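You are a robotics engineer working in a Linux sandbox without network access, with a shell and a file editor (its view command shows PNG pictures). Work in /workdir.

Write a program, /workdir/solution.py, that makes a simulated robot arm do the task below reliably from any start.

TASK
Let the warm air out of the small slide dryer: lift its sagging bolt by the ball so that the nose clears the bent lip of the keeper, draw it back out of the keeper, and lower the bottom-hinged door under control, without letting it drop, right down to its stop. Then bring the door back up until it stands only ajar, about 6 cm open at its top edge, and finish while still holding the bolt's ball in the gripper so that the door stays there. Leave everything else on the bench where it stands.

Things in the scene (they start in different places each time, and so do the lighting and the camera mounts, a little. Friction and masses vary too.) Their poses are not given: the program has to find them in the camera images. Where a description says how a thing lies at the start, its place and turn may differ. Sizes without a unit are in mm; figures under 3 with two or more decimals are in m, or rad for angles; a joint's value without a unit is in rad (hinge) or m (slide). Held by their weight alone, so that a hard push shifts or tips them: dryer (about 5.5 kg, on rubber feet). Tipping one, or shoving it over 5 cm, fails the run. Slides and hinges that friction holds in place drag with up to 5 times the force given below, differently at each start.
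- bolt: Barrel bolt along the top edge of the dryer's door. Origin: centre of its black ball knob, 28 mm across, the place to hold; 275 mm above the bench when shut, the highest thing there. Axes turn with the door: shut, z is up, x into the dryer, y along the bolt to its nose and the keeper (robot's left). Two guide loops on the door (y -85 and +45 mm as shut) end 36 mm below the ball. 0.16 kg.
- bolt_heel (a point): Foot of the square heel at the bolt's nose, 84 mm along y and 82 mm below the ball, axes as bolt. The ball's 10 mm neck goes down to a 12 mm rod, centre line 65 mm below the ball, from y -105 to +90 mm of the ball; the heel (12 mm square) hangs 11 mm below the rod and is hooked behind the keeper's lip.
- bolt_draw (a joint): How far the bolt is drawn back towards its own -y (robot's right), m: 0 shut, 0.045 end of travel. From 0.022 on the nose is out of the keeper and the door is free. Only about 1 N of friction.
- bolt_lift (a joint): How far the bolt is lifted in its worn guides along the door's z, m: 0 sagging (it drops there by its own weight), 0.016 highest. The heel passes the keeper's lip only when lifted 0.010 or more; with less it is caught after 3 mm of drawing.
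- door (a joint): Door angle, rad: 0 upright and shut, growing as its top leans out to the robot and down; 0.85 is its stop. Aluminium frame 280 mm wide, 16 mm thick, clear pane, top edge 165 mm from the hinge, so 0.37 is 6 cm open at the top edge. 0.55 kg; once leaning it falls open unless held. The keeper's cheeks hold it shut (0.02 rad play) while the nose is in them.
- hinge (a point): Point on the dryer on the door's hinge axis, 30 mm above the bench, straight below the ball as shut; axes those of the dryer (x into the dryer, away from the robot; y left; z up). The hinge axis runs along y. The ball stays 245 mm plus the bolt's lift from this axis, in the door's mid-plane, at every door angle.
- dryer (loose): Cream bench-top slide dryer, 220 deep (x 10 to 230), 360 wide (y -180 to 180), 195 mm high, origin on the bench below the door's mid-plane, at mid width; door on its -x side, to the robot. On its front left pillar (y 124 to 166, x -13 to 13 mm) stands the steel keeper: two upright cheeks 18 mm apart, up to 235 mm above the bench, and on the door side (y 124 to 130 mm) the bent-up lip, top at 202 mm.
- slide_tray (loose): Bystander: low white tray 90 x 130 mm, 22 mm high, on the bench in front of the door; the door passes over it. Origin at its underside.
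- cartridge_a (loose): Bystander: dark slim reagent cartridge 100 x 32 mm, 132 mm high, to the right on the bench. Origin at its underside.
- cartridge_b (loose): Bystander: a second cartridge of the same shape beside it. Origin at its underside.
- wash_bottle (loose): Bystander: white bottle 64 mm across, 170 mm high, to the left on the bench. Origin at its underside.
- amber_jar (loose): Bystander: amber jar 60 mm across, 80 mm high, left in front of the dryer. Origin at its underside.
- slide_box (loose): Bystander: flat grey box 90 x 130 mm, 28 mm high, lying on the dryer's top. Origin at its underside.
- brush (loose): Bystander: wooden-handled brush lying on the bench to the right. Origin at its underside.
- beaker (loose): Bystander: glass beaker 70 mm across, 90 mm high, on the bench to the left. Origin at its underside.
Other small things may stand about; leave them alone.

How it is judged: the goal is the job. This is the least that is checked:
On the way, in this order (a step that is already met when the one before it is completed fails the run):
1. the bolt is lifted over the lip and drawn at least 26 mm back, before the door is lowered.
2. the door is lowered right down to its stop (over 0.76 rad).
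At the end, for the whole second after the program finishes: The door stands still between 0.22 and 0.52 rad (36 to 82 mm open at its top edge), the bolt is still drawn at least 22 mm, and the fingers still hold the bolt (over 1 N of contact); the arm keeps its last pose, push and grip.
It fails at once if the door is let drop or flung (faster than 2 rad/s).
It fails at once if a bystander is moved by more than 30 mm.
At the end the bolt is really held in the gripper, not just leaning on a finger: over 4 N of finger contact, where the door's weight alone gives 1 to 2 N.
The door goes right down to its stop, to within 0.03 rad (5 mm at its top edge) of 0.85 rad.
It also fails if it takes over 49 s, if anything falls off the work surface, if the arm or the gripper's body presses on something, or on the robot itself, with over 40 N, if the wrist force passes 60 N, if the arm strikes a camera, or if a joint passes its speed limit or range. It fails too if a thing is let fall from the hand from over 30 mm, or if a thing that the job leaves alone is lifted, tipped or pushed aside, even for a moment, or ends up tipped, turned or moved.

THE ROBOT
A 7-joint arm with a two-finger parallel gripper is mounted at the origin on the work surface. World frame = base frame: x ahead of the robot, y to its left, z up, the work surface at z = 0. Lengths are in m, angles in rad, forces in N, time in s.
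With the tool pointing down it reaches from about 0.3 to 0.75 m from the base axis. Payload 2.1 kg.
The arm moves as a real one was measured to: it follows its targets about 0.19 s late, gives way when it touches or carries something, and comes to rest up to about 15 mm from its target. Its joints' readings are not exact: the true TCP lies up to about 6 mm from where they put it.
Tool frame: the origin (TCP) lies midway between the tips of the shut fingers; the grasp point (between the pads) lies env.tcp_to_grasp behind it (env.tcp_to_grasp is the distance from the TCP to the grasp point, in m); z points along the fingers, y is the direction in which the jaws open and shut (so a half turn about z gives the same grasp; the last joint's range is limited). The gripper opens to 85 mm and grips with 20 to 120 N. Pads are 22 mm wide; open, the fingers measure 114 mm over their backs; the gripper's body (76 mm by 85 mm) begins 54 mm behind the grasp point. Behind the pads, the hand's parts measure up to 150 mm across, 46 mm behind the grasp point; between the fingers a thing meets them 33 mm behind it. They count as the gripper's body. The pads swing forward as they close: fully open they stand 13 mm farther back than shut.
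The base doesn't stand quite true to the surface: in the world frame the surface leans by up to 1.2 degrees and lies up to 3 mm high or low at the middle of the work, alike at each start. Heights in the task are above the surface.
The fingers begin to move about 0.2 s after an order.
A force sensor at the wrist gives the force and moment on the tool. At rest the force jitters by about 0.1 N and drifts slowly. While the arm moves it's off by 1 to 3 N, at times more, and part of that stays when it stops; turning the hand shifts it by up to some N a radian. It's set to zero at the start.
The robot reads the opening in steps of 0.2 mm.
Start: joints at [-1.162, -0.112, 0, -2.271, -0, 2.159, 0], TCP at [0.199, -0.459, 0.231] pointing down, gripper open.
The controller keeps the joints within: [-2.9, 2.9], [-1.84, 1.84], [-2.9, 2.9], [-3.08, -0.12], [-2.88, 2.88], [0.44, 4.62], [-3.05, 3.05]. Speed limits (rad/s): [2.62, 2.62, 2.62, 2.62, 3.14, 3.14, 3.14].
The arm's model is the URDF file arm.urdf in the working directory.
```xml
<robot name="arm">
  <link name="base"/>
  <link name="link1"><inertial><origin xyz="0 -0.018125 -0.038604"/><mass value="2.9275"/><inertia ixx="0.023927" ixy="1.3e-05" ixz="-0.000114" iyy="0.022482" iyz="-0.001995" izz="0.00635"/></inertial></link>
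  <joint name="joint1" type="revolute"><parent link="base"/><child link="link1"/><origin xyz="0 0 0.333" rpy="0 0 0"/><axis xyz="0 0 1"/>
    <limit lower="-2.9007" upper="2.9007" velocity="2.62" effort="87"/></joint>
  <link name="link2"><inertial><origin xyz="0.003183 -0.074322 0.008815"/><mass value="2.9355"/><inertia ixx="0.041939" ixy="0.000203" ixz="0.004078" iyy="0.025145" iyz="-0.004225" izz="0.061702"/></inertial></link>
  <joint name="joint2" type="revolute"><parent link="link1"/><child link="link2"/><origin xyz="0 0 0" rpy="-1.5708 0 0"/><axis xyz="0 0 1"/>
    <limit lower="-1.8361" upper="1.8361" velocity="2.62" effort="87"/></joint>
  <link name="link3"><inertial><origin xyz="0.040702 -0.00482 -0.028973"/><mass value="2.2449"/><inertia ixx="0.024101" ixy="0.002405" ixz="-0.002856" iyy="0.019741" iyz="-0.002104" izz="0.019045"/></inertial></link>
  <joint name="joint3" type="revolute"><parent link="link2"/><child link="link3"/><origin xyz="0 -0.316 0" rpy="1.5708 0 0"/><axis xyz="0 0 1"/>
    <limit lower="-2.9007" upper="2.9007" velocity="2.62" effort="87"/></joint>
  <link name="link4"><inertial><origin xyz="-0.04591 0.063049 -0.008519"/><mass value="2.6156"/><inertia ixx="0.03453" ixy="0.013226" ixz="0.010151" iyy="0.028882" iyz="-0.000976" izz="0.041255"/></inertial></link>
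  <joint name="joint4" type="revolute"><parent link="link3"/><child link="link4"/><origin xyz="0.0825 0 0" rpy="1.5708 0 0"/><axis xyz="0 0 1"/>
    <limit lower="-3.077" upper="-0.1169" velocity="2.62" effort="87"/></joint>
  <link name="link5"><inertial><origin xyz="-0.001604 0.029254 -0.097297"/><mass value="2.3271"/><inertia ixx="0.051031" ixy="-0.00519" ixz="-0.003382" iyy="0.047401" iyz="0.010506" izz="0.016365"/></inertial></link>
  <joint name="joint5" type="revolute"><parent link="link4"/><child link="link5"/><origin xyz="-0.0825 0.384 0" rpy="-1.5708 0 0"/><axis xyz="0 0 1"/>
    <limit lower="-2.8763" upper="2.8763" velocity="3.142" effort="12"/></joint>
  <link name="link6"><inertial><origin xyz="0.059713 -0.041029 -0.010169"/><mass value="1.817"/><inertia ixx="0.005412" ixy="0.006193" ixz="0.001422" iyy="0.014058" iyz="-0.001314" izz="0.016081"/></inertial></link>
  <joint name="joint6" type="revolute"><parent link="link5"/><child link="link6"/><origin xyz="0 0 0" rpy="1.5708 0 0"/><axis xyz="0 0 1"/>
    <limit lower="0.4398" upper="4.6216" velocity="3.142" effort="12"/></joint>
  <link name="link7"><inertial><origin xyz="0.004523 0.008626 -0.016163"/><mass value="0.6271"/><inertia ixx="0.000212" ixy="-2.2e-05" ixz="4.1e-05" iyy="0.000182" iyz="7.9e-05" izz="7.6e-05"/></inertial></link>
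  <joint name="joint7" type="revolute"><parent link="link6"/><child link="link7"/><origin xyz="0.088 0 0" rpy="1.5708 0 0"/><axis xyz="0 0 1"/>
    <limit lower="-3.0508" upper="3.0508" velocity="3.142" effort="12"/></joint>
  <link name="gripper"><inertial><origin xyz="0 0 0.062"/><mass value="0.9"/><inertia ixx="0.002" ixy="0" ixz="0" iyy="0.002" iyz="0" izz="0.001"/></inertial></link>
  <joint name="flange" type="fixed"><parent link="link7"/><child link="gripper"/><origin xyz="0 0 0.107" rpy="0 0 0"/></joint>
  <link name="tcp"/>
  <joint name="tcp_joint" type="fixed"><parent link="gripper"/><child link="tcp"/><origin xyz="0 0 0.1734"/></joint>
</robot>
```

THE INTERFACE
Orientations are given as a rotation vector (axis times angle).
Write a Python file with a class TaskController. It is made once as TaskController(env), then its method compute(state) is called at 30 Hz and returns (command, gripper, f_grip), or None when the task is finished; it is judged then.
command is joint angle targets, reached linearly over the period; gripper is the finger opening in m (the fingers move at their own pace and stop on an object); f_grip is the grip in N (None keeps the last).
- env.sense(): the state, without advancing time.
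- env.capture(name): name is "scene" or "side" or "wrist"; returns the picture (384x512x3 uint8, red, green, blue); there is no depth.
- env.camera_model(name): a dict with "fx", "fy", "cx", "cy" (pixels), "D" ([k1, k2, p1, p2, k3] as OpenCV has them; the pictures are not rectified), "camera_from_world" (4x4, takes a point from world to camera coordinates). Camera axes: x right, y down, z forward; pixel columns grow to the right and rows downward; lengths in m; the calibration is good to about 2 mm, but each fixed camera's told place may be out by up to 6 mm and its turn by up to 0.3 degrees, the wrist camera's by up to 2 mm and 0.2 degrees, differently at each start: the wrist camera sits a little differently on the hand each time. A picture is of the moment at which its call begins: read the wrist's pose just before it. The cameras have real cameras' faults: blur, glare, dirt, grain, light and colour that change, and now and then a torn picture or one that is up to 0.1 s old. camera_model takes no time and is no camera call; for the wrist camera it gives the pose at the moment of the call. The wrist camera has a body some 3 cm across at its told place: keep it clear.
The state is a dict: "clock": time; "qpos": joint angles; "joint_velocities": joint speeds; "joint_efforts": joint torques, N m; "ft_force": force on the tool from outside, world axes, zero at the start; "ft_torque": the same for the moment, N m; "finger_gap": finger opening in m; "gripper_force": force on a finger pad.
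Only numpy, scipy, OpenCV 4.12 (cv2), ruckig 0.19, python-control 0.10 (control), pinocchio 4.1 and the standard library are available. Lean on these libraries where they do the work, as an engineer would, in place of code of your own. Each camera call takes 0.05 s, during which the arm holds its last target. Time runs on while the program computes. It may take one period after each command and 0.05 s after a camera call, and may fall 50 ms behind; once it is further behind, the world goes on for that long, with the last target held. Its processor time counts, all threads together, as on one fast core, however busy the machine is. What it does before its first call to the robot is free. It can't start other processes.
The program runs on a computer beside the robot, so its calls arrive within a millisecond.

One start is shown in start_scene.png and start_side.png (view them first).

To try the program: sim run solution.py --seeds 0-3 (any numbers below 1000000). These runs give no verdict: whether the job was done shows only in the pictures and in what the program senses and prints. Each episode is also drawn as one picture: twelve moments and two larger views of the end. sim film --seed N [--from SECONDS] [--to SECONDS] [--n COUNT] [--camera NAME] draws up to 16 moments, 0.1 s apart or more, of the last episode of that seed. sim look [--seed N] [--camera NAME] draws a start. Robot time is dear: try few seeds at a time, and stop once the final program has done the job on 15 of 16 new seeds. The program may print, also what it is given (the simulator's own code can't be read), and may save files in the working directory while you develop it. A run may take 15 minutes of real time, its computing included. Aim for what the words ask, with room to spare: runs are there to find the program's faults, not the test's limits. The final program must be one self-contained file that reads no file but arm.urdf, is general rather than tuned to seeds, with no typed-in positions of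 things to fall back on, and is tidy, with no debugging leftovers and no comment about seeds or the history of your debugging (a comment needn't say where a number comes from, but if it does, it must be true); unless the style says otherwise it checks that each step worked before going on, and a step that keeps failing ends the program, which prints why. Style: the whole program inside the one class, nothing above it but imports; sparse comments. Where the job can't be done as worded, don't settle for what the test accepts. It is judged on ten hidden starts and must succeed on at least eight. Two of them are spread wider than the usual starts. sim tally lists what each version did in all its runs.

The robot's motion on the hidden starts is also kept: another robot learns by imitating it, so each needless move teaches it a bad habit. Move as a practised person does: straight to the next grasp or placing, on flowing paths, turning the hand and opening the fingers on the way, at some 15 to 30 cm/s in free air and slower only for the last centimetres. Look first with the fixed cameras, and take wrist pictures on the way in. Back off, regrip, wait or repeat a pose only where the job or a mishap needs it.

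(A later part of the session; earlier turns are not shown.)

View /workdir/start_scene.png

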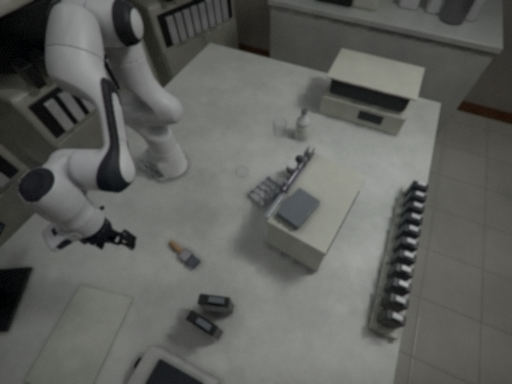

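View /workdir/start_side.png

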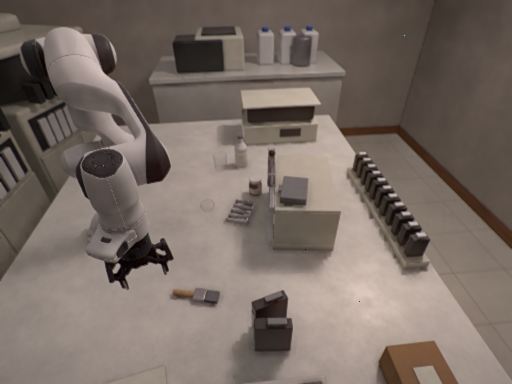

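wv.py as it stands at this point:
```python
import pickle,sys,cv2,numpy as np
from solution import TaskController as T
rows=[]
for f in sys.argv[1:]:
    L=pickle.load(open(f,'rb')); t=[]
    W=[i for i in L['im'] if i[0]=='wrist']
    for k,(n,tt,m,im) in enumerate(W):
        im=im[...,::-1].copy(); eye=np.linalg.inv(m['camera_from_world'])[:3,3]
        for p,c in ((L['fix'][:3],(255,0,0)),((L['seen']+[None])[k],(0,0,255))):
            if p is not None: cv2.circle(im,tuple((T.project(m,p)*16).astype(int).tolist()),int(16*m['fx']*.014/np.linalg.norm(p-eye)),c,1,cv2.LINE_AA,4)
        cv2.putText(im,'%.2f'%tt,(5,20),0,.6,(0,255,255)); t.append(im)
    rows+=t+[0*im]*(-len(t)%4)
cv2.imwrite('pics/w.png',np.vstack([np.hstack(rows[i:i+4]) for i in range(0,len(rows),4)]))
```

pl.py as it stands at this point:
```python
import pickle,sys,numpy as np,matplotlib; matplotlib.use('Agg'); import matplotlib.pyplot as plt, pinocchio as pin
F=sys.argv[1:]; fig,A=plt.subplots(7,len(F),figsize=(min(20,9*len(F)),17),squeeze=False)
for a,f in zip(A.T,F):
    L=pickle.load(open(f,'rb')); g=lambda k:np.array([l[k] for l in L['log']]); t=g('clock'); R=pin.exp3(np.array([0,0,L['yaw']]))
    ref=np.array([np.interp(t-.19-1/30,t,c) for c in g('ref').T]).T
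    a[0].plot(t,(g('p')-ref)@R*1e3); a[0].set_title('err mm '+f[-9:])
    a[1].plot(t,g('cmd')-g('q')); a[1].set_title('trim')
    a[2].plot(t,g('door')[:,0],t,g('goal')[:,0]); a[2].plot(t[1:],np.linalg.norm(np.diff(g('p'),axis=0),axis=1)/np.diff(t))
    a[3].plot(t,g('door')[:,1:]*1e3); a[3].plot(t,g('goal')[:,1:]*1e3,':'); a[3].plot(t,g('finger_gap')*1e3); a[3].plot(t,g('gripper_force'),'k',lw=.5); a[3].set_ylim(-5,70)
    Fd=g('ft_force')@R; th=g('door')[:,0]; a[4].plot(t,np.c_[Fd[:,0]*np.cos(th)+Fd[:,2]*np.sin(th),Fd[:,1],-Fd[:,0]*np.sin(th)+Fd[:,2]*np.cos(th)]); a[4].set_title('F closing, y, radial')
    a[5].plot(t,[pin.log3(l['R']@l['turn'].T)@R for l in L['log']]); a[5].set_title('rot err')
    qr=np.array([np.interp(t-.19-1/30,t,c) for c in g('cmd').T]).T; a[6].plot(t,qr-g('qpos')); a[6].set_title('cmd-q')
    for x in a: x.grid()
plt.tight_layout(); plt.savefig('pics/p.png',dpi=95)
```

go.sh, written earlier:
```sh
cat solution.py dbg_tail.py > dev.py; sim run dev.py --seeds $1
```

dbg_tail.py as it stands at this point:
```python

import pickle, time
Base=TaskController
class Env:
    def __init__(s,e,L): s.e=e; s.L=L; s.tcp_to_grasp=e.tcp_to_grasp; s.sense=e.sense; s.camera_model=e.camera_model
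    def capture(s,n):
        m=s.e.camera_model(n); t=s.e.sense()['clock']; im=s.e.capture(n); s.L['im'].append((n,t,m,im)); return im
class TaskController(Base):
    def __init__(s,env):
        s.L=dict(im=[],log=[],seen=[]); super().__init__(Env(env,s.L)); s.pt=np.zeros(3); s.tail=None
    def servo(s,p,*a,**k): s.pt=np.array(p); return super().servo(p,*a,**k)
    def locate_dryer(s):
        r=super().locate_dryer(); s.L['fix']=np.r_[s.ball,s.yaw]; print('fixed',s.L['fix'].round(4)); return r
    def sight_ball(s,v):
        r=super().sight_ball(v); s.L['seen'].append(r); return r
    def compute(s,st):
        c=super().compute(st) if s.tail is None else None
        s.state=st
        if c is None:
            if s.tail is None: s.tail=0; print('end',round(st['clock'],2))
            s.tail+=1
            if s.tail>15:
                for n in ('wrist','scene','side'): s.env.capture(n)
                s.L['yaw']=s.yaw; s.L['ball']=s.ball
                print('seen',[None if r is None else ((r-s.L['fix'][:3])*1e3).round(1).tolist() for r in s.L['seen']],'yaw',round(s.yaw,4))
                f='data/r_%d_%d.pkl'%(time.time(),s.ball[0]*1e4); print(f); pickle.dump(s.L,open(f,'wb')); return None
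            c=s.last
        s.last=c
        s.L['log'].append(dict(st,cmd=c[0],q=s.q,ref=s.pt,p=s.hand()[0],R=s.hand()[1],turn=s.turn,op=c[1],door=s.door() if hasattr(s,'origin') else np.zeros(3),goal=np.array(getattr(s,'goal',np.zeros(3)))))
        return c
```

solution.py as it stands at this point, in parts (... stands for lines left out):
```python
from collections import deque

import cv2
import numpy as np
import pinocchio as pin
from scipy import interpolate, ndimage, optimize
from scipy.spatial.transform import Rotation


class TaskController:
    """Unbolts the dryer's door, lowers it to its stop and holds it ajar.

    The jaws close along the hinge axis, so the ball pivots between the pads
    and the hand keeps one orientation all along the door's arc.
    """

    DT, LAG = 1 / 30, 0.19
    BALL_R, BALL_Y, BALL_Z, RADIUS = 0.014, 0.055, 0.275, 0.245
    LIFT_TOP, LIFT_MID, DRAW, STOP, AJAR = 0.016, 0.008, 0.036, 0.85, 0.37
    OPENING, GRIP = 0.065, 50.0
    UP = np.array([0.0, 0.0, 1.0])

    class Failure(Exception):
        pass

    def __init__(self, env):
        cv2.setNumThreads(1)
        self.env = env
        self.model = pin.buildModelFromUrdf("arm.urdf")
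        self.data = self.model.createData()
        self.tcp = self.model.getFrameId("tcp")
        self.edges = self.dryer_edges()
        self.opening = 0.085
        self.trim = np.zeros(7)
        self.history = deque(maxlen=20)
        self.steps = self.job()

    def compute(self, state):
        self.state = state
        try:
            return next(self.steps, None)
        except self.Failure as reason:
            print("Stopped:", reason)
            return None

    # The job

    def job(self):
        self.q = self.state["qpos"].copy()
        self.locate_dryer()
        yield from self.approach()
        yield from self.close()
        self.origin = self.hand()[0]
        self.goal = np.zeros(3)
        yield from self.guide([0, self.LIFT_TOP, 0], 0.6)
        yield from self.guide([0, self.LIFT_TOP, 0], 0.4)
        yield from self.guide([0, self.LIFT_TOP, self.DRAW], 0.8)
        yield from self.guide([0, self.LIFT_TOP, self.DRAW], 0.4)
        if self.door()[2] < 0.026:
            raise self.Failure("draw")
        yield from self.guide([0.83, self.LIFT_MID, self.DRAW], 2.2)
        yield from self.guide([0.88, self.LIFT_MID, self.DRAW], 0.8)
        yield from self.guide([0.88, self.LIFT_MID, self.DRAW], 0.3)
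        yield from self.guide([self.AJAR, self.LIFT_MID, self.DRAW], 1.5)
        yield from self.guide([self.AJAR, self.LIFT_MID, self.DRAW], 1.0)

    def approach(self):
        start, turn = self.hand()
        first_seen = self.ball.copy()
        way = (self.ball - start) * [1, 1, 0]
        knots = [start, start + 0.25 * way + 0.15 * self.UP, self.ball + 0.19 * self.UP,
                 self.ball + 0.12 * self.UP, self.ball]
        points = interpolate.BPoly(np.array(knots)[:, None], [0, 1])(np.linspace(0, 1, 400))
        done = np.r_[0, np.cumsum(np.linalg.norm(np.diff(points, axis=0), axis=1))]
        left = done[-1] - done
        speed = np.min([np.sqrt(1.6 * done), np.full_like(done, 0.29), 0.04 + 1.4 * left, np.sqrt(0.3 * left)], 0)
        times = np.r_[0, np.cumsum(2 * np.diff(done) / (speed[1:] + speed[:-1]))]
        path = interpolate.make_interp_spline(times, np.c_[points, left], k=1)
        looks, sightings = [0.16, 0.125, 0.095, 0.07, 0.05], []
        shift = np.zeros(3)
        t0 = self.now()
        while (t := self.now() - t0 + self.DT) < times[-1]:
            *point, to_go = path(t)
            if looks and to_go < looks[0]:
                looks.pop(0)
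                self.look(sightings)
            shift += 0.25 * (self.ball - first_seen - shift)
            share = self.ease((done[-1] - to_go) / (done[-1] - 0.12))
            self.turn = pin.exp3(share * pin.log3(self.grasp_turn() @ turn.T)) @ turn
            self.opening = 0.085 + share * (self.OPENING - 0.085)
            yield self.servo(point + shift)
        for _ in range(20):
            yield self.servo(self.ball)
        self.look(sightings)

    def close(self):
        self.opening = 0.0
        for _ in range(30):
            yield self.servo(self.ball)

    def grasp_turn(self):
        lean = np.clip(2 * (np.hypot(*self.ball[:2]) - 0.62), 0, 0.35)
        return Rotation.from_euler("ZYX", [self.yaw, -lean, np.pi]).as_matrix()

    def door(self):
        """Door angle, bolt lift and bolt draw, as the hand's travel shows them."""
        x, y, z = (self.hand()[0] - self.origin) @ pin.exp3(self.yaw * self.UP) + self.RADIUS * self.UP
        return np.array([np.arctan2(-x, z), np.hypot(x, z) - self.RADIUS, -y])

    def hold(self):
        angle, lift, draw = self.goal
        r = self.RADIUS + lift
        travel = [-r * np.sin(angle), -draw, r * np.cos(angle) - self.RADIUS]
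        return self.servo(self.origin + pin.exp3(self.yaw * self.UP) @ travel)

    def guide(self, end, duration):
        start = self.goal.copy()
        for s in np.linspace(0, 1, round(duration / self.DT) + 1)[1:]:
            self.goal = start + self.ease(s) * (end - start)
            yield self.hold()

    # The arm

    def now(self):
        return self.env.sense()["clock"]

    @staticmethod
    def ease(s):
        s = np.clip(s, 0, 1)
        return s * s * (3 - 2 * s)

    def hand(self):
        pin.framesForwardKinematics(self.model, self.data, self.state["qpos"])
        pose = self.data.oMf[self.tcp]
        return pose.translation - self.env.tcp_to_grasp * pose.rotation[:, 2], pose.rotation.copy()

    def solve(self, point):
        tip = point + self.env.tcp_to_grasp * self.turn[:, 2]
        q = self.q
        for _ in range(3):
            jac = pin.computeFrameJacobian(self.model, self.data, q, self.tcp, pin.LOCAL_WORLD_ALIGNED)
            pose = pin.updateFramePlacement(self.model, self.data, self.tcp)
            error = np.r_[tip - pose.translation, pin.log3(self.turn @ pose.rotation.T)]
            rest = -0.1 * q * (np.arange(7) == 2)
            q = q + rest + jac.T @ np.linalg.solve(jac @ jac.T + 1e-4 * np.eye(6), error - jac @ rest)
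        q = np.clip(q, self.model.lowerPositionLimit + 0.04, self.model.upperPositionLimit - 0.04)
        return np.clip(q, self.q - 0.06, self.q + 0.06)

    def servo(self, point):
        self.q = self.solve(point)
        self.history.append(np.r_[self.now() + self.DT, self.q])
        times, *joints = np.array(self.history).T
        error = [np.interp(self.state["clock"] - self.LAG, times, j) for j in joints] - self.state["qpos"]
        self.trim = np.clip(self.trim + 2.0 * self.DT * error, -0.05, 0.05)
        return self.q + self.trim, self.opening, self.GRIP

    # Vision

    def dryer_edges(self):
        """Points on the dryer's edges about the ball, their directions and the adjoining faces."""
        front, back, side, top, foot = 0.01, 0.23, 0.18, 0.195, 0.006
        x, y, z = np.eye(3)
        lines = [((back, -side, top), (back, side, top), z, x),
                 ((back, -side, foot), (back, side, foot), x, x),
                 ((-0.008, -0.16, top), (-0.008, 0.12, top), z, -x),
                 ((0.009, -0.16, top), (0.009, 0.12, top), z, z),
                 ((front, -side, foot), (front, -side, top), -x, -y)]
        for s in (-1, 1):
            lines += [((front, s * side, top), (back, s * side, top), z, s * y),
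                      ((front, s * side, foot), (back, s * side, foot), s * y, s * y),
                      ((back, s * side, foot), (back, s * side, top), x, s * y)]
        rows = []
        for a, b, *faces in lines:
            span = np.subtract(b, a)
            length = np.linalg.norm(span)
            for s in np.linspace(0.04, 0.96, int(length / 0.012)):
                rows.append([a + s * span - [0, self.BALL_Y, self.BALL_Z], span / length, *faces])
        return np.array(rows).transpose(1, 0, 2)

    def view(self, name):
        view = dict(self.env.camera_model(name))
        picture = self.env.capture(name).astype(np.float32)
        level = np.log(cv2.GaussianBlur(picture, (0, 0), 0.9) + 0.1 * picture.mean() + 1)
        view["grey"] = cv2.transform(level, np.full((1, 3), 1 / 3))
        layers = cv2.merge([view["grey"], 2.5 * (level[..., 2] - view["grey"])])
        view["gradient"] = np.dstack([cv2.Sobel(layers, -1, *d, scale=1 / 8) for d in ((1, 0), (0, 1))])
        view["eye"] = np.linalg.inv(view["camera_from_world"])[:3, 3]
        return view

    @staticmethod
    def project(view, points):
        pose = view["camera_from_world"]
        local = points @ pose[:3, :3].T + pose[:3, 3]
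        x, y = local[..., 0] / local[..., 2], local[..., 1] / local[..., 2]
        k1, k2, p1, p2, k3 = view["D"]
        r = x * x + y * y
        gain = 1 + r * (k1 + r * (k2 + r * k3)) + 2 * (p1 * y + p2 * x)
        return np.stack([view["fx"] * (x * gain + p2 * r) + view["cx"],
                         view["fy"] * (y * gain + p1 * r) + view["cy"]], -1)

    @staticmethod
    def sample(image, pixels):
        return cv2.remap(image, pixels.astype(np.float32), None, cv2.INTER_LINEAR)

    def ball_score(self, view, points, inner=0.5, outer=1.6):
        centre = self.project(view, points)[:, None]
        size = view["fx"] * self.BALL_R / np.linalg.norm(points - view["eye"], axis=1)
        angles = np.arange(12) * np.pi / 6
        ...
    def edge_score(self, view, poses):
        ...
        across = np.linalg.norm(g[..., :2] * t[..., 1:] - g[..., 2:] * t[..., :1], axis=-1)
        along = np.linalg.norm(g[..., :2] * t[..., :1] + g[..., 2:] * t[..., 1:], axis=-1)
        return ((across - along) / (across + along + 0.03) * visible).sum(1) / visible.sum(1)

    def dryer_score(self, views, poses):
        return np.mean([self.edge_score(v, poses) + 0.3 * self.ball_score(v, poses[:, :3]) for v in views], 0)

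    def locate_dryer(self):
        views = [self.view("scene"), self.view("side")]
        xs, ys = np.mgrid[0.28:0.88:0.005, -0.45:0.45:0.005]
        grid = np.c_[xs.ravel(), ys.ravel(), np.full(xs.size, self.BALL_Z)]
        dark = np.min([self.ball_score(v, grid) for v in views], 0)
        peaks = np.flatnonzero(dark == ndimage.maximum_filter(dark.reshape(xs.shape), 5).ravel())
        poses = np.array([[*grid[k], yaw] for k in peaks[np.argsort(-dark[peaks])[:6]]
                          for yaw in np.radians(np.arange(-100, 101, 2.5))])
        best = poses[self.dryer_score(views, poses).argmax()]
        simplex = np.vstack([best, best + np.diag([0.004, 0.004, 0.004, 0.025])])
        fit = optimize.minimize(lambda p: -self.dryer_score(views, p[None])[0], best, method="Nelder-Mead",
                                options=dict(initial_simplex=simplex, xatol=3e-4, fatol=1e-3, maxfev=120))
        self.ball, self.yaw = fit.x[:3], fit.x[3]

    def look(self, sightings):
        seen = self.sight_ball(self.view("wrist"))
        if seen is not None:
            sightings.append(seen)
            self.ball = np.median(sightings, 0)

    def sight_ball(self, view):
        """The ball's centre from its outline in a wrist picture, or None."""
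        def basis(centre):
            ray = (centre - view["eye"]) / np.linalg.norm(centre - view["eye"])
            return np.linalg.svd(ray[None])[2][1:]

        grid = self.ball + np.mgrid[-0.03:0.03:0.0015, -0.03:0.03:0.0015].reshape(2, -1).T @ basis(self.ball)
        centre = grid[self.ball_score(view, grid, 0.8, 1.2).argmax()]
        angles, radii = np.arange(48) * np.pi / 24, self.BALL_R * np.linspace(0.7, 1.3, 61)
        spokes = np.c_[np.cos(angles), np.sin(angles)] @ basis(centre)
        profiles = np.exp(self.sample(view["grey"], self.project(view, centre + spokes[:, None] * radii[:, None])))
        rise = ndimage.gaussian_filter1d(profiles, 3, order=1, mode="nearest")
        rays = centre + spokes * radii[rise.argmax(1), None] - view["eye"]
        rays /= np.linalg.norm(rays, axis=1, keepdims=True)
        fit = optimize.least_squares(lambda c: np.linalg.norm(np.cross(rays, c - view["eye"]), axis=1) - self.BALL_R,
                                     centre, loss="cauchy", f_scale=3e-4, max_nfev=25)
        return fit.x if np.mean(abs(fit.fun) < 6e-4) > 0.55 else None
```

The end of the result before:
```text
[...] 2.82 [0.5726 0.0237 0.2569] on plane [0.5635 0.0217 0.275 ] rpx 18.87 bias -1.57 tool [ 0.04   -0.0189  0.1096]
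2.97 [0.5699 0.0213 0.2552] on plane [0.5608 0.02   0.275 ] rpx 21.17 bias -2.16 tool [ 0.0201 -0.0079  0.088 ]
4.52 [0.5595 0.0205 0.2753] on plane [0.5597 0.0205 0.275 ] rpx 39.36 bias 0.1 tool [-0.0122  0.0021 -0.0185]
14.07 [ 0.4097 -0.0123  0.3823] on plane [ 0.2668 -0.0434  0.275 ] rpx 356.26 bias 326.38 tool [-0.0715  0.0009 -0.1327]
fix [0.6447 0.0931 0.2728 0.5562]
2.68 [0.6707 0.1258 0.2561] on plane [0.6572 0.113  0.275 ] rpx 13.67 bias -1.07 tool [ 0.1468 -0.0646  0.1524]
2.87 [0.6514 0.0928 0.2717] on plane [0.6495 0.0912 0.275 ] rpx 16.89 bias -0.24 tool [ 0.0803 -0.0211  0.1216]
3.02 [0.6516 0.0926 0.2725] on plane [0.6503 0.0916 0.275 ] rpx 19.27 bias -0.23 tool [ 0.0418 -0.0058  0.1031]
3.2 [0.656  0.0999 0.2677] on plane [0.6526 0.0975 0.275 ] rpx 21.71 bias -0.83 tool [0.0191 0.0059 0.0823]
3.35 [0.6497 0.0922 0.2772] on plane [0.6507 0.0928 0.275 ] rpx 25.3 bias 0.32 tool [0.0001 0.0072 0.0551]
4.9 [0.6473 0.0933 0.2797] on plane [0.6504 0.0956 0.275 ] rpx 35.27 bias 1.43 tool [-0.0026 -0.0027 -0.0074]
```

```bash
cd /workdir; cat > ed.py <<'E'
s=open('solution.py').read()
def between(a,b,new):
    global s
    i=s.index(a); j=s.index(b,i) if b else len(s); s=s[:i]+new+s[j:]
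s=s.replace("import pinocchio as pin\n","import pinocchio as pin\nimport ruckig\n")
s=s.replace("    OPENING, GRIP = 0.065, 50.0\n","    OPEN, GRIP = 0.085, 50.0\n    SWING, CREEP = 0.7, 0.13\n    JOINT_FRICTION = np.array([0.012, 0.013, 0.008, 0.02, 0.013, 0.018, 0.016])\n")
s=s.replace("self.opening = 0.085\n        self.trim = np.zeros(7)\n","self.sightings = []\n        self.opening = self.OPEN\n        self.trim, self.slack = np.zeros(7), np.zeros(7)\n        self.force = np.zeros(3)\n")
s=s.replace("        self.state = state\n","        self.state = state\n        self.force = 0.6 * self.force + 0.4 * state[\"ft_force\"]\n")
between("    def job(self)","    # The arm",'''    def job(self):
        self.q = self.state["qpos"].copy()
        self.locate_dryer()
        yield from self.approach()
        yield from self.grasp()
        self.start_guiding()
        yield from self.unbolt()
        yield from self.lower_door()
        yield from self.raise_door()
        print("Done: holding the door at %.2f rad, bolt drawn %.0f mm" % (self.door()[0], 1000 * self.door()[2]))

    def approach(self):
        """One arch over to the ball, steered by wrist pictures on the way down."""
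        start, start_turn = self.hand()
        lean = np.clip(2 * (np.hypot(*self.ball[:2]) - 0.62), 0, 0.35)
        grasp_turn = Rotation.from_euler("ZYX", [self.yaw, -lean, np.pi]).as_matrix()
        twist = pin.log3(grasp_turn @ start_turn.T)
        aim = self.ball.copy()
        knots = [start, start + 0.25 * (aim - start) + 0.13 * self.UP, aim + 0.19 * self.UP, aim + 0.13 * self.UP, aim]
        points = interpolate.BPoly(np.array(knots)[:, None], [0, 1])(np.linspace(0, 1, 400))
        done = np.r_[0, np.cumsum(np.linalg.norm(np.diff(points, axis=0), axis=1))]
        left = done[-1] - done
        speed = np.min([np.sqrt(1.4 * done), np.full_like(done, 0.28), 0.04 + 1.4 * left, np.sqrt(0.3 * left)], 0)
        times = np.r_[0, np.cumsum(2 * np.diff(done) / (speed[1:] + speed[:-1]))]
        path = interpolate.make_interp_spline(times, np.c_[points, left], k=1)
        looks, spare_looks = [0.11, 0.075, 0.045, 0.022, 0.006], 5
        shift = np.zeros(3)
        began = self.now()
        while (t := self.now() - began + self.DT) < times[-1]:
            *point, to_go = path(t)
            shift += 0.2 * (self.ball - aim - shift)
            share = min((done[-1] - to_go) / (done[-1] - 0.14), 1)
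            self.turn = pin.exp3(share * share * (3 - 2 * share) * twist) @ start_turn
            yield self.servo(point + shift)
            if looks and to_go < looks[0]:
                looks.pop(0)
                self.look()
            while to_go < 0.045 and not self.sightings:
                if not spare_looks:
                    raise self.Failure("the wrist camera does not find the ball")
                spare_looks -= 1
                yield self.servo(point + shift)
                self.look()
                began = self.now() - t
            if np.linalg.norm(self.force) > 20:
                raise self.Failure("the hand met something on its way to the ball")

    def grasp(self):
        def miss():
            point, turn = self.hand()
            return abs((self.ball - point) @ turn)

        for _ in range(3):
            yield from self.stay_at_ball(1.5, lambda: all(miss() < [0.004, 0.004, 0.008]))
            self.opening = 0.0
            yield from self.stay_at_ball(0.15)
            self.look()
            yield from self.stay_at_ball(1.2, lambda: self.state["gripper_force"] > 0.6 * self.GRIP)
            yield from self.stay_at_ball(0.05)
            if self.holding() and self.state["finger_gap"] > 0.0235 and all(miss() < [0.006, 0.008, 0.009]):
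                return
            print("The ball is not centred between the pads: gripping again")
            self.opening = self.OPEN
            yield from self.stay_at_ball(1.0, lambda: self.state["finger_gap"] > 0.06)
            self.look()
        raise self.Failure("could not get a good grip on the ball")

    def stay_at_ball(self, seconds, until=lambda: False):
        end = self.now() + seconds
        while self.now() < end and not until():
            yield self.servo(self.point + 0.3 * (self.ball - self.point))

    def holding(self):
        return 0.018 < self.state["finger_gap"] < 0.033 and self.state["gripper_force"] > 10

    def unbolt(self):
        rest = self.door_force()
        for extra in (0.0, 0.003, 0.006):
            lift = self.LIFT_TOP + extra
            yield from self.guide([0, lift, 0], 1.5,
                                  lambda: self.door()[1] > lift - 0.004 and self.door()[2] < 0.002)
            yield from self.guide([0, lift, self.DRAW], 2.0,
                                  lambda: self.door()[2] > 0.029 or (self.door_force() - rest)[1] > 14)
            if self.door()[2] > 0.029:
                return
            print("The heel caught on the lip: lifting higher")
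        raise self.Failure("the bolt does not come out of the keeper")

    def lower_door(self):
        """Swing down, then creep on until the stop is felt."""
        beyond = [self.STOP + 0.1, self.LIFT_MID, self.DRAW]
        yield from self.guide(beyond, 3.0, lambda: self.plan.current_position[0] > self.STOP - 0.17)
        loads, angles = [], deque(maxlen=4)

        def at_stop():
            angles.append(self.door()[0])
            load = self.door_force()[0]
            if angles[-1] < self.STOP - 0.06 or not loads:
                loads.append(load)
                return False
            push = load - np.median(loads[-8:])
            return push > 7 or (push > 3 and angles[-1] - angles[0] < 0.004)

        if not (yield from self.guide(beyond, 3.5, at_stop, self.CREEP)):
            raise self.Failure("the door's stop was not felt")

    def raise_door(self):
        angles = deque(maxlen=5)

        def ajar():
            angle, _, draw = self.door()
            angles.append(angle)
            return abs(angle - self.AJAR) < 0.025 and np.ptp(angles) < 0.002 and draw > 0.028

        if not (yield from self.guide([self.AJAR, self.LIFT_MID, self.DRAW], 5.0, ajar)):
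            raise self.Failure("the door did not come to rest ajar")

    # Moving the ball in the door's coordinates: door angle, bolt lift, bolt draw

    def start_guiding(self):
        self.origin = self.hand()[0] - self.RADIUS * self.UP
        self.axes = pin.exp3(self.yaw * self.UP)
        self.planner = ruckig.Ruckig(3, self.DT)
        self.plan = ruckig.InputParameter(3)
        self.plan.synchronization = ruckig.Synchronization.No
        self.plan.current_position = [0.0, 0.0, 0.0]
        self.plan.max_acceleration = [1.8, 0.25, 0.35]
        self.plan.max_jerk = [15.0, 3.0, 4.0]

    def door(self):
        x, y, z = (self.hand()[0] - self.origin) @ self.axes
        return np.array([np.arctan2(-x, z), np.hypot(x, z) - self.RADIUS, -y])

    def door_force(self):
        return self.force @ self.axes @ pin.exp3(np.array([0, -self.door()[0], 0]))

    def guide(self, target, seconds, until, swing=SWING):
        """Head for the target; True once the condition is met, False if time runs out."""
        self.plan.target_position = target
        self.plan.max_velocity = [swing, 0.05, 0.08]
        step = ruckig.OutputParameter(3)
        for _ in range(round(seconds / self.DT)):
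            self.planner.update(self.plan, step)
            step.pass_to_input(self.plan)
            angle, lift, draw = step.new_position
            arm = self.RADIUS + lift
            yield self.servo(self.origin + self.axes @ [-arm * np.sin(angle), -draw, arm * np.cos(angle)])
            if not self.holding():
                raise self.Failure("the ball slipped out of the fingers")
            if np.linalg.norm(self.force) > 30:
                raise self.Failure("the door or its bolt is jammed")
            if until():
                return True
        return False

''')
between("    @staticmethod\n    def ease","    def hand","")
between("    def servo","    # Vision",'''    def servo(self, point):
        """Command for a grasp point, making up for joint friction and sag."""
        q = self.solve(point)
        self.slack = np.clip(self.slack + np.clip(4 * (q - self.q), -0.006, 0.006),
                             -self.JOINT_FRICTION, self.JOINT_FRICTION)
        self.point, self.q = point, q
        self.history.append(np.r_[self.now() + self.DT, q])
        times, *joints = np.array(self.history).T
        error = [np.interp(self.state["clock"] - self.LAG, times, j) for j in joints] - self.state["qpos"]
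        self.trim = np.clip(self.trim + 2.0 * self.DT * error, -0.04, 0.04)
        return q + self.slack + self.trim + np.clip(error, -0.05, 0.05), self.opening, self.GRIP

''')
s=s.replace('''    def locate_dryer(self):
        views = [self.view("scene"), self.view("side")]
''','''    def locate_dryer(self):
        views = []
        for enough in (0.53, 0.5, 0.45):
            views += [self.view("scene"), self.view("side")]
            pose, score = self.fit_dryer(views)
            if score > enough:
                self.ball, self.yaw = pose[:3], pose[3]
                return
        raise self.Failure("the fixed cameras do not find the dryer")

    def fit_dryer(self, views):
        """Try dark spots at the ball's height, turning the dryer's outline about each."""
''').replace("        self.ball, self.yaw = fit.x[:3], fit.x[3]\n","        return fit.x, -fit.fun\n")
between("    def look(",None,'''    def look(self):
        state = self.env.sense()
        jac = pin.computeFrameJacobian(self.model, self.data, state["qpos"], self.tcp, pin.LOCAL_WORLD_ALIGNED)
        view = self.view("wrist")
        seen = self.sight_ball(view)
        if seen is not None:
            self.sightings.append([view["eye"], seen - view["eye"], jac[:3] @ state["joint_velocities"]])
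            self.ball = self.fuse_sightings(view["fx"])

    def fuse_sightings(self, focal):
        """Triangulate, allowing for old pictures and for glare that shrinks the outline."""
        eyes, sights, velocities = np.array(self.sightings).transpose(1, 0, 2)
        ranges, speeds = np.linalg.norm(sights, axis=1), np.linalg.norm(velocities, axis=1)
        rays = sights / ranges[:, None]

        def residuals(p):
            ball, shrink, ages = self.ball + 0.001 * p[:3], p[3], p[4:]
            to_ball = ball - eyes + 0.02 * ages[:, None] * velocities
            aside = np.cross(rays, to_ball) / (0.0005 + 0.01 * speeds[:, None])
            size = focal * self.BALL_R * (1 / np.linalg.norm(to_ball, axis=1) - 1 / ranges) - shrink
            return np.r_[aside.ravel(), size / (0.2 + 6 * speeds), shrink / 0.7, ages, (ball[2] - self.BALL_Z) / 0.004]

        fit = optimize.least_squares(residuals, np.zeros(4 + len(eyes)), loss="soft_l1", ftol=1e-3, max_nfev=25)
        return self.ball + 0.001 * fit.x[:3]

    def sight_ball(self, view):
        """The ball's centre from its outline in a wrist picture, or None."""
        eye = view["eye"]

        def across(point):
            return np.linalg.svd((point - eye)[None])[2][1:]

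        grid = self.ball + np.mgrid[-0.03:0.03:0.0015, -0.03:0.03:0.0015].reshape(2, -1).T @ across(self.ball)
        centre = grid[self.ball_score(view, grid, 0.8, 1.2).argmax()]
        angles, radii = np.arange(48) * np.pi / 24, self.BALL_R * np.linspace(0.65, 1.35, 71)
        spokes = np.c_[np.cos(angles), np.sin(angles)] @ across(centre)
        profiles = np.exp(self.sample(view["grey"], self.project(view, centre + spokes[:, None] * radii[:, None])))
        rise = ndimage.gaussian_filter1d(profiles, 3, order=1, mode="nearest")
        rays = centre + spokes * radii[rise.argmax(1), None] - eye
        rays /= np.linalg.norm(rays, axis=1, keepdims=True)

        # Rays that graze a sphere satisfy ray . cone = 1, with cone = axis / cos(half angle).
        expected = self.BALL_R / np.linalg.norm(centre - eye)
        triples = np.vstack([np.arange(48)[:, None] + [0, k, 2 * k] for k in (9, 12, 15)]) % 48
        cones = np.linalg.pinv(rays[triples]).sum(-1)
        agree = abs(cones @ rays.T - 1) < 0.04 * expected ** 2
        outline = agree[agree.sum(1).argmax()]
        cone = np.linalg.pinv(rays[outline]).sum(-1)
        sine = np.sqrt(max(1 - 1 / (cone @ cone), 0))
        if outline.mean() < 0.55 or abs(sine / expected - 1) > 0.2:
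            return None
        return eye + cone / np.linalg.norm(cone) * self.BALL_R / sine
''')
open('solution.py','w').write(s)
d=open('dbg_tail.py').read().replace("getattr(s,'goal',np.zeros(3))","s.plan.current_position if hasattr(s,'plan') else np.zeros(3)")
d=d.replace("    def sight_ball","    def fit_dryer(s,v):\n        r=super().fit_dryer(v); print('score',round(r[1],3)); return r\n    def fuse_sightings(s,f):\n        r=super().fuse_sightings(f); s.L.setdefault('fu',[]).append(((r-s.L['fix'][:3])*1e3).round(1).tolist()); return r\n    def sight_ball").replace("                f='data","                print('fused',s.L.get('fu')); D=np.array([l['door'] for l in s.L['log']]); print('max',D.max(0).round(4),'final',D[-1].round(4),'gap',st['finger_gap'],st['gripper_force'])\n                f='data")
open('dbg_tail.py','w').write(d)
E
python ed.py; mkdir -p old; mv data/r_* old/
cat > t.py <<'E'
import pickle,glob,numpy as np,time
from solution import TaskController as T
np.set_printoptions(precision=4,suppress=True,linewidth=170)
class E:
    tcp_to_grasp=.0187
    def camera_model(s,n): return s.m
    def capture(s,n): return s.im
    def sense(s): return s.st
for f in sorted(glob.glob('old/r_*')):
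    L=pickle.load(open(f,'rb')); e=E(); c=T(e); c.ball=L['fix'][:3]; t=np.array([l['clock'] for l in L['log']])
    for n,tt,e.m,e.im in L['im']:
        if n=='wrist' and tt<10:
            e.st=L['log'][np.searchsorted(t,tt-1e-3)]; t0=time.process_time(); c.look(); print(round(tt,2),len(c.sightings),c.ball,c.sightings and sum(c.sightings[-1][:2]),round(time.process_time()-t0,3))
E
python t.py
```

```text
2.33 0 [0.5481 0.0275 0.2701] [] 0.018
2.48 1 [0.5585 0.0162 0.2747] [0.5647 0.0187 0.2643] 0.022
2.67 2 [0.5602 0.0186 0.2741] [0.5699 0.0231 0.2587] 0.021
2.82 3 [0.5624 0.0205 0.2732] [0.5726 0.0238 0.257 ] 0.02
2.97 4 [0.5624 0.0204 0.2727] [0.5698 0.0214 0.2553] 0.019
4.52 5 [0.5592 0.0204 0.2761] [0.5596 0.0205 0.2752] 0.02
2.68 1 [0.6573 0.1132 0.2748] [0.6691 0.1244 0.2581] 0.018
2.87 2 [0.651  0.0986 0.2755] [0.6518 0.0931 0.2711] 0.016
3.02 3 [0.65   0.0946 0.2755] [0.6518 0.0928 0.272 ] 0.015
3.2 4 [0.6518 0.0968 0.2748] [0.6563 0.1001 0.2672] 0.015
3.35 5 [0.6504 0.0939 0.276 ] [0.65   0.0923 0.2767] 0.015
4.9 6 [0.6476 0.0933 0.2797] [0.6475 0.0935 0.2794] 0.017
```

```bash
cd /workdir; sh go.sh 0-2; python wv.py $(ls data/r_*|head -2); python pl.py data/r_*
```

View /workdir/pics/w.png

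View /workdir/pics/p.png

```text
seed 0: ran (11.55 s, 0.07 s of it while the program computed)
  peaks (forces smoothed over 0.04 s; joint_speed as a share of its limit): {'wrist_N': 11.85, 'joint_speed': 0.27}
  printed:
    score 0.626
    fixed [ 0.5481  0.0275  0.2701 -0.0356]
    Done: holding the door at 0.37 rad, bolt drawn 38 mm
    end 9.6
    seen [[23.2, -1.5, -15.4], [16.3, -10.2, -4.0], [13.8, -9.3, 0.5], [14.6, -8.7, -2.7], [12.1, -7.7, 1.5], [12.6, -7.3, 4.1]] yaw -0.0356
    fused [[12.8, -5.2, 4.4], [12.1, -9.6, 4.4], [12.1, -9.5, 4.3], [12.6, -8.9, 2.0], [11.9, -8.5, 2.9], [11.0, -7.9, 5.7]]
    max [0.8679 0.0158 0.0379] final [0.3693 0.0058 0.0379] gap 0.025308 50.75222611427307
    data/r_1799188159_5590.pkl
seed 1: ran (11.93 s, 0.08 s of it while the program computed)
  peaks (forces smoothed over 0.04 s; joint_speed as a share of its limit): {'wrist_N': 15.79, 'joint_speed': 0.3}
  printed:
    score 0.678
    fixed [0.6447 0.0931 0.2728 0.5562]
    Done: holding the door at 0.37 rad, bolt drawn 34 mm
    end 9.98
    seen [[7.3, 0.1, -2.5], [6.4, -1.0, 0.6], [5.3, -0.7, 3.7], [4.3, 0.1, 4.8], [3.3, 1.7, 0.2], [3.8, 1.9, 6.0]] yaw 0.5562
    fused [[5.0, -1.9, 2.0], [5.6, -1.5, 2.0], [5.8, -1.0, 2.0], [4.9, -0.1, 3.7], [4.8, 0.6, 2.8], [3.8, 0.5, 5.6]]
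    max [0.8702 0.0159 0.0431] final [0.3749 0.0066 0.0348] gap 0.025086 53.837467432022095
    data/r_1799188160_6484.pkl
seed 2: ran (11.7 s, 0.12 s of it while the program computed)
  peaks (forces smoothed over 0.04 s; joint_speed as a share of its limit): {'wrist_N': 16.19, 'joint_speed': 0.23}
  printed:
    score 0.793
    fixed [ 0.6057 -0.1105  0.2764 -0.8477]
    Done: holding the door at 0.38 rad, bolt drawn 35 mm
    end 9.75
    seen [[6.9, -14.4, -8.6], [5.5, -14.2, -5.3], [4.7, -12.7, -2.1], [4.7, -11.4, -3.6], [3.6, -10.1, 1.0], [3.3, -9.5, 0.9]] yaw -0.8477
    fused [[3.9, -13.4, -1.7], [4.2, -13.4, -1.8], [4.4, -13.0, -1.9], [4.5, -11.7, -2.6], [4.3, -11.4, -2.0], [3.5, -10.0, 0.6]]
    max [0.8703 0.0159 0.0417] final [0.3799 0.0066 0.0352] gap 0.025086 52.363067865371704
    data/r_1799188159_6091.pkl
seed 0 drawn, picture: /workdir/pics/film_13_0.png
seed 1 drawn, picture: /workdir/pics/film_13_1.png
seed 2 drawn, picture: /workdir/pics/film_13_2.png
3 run
```

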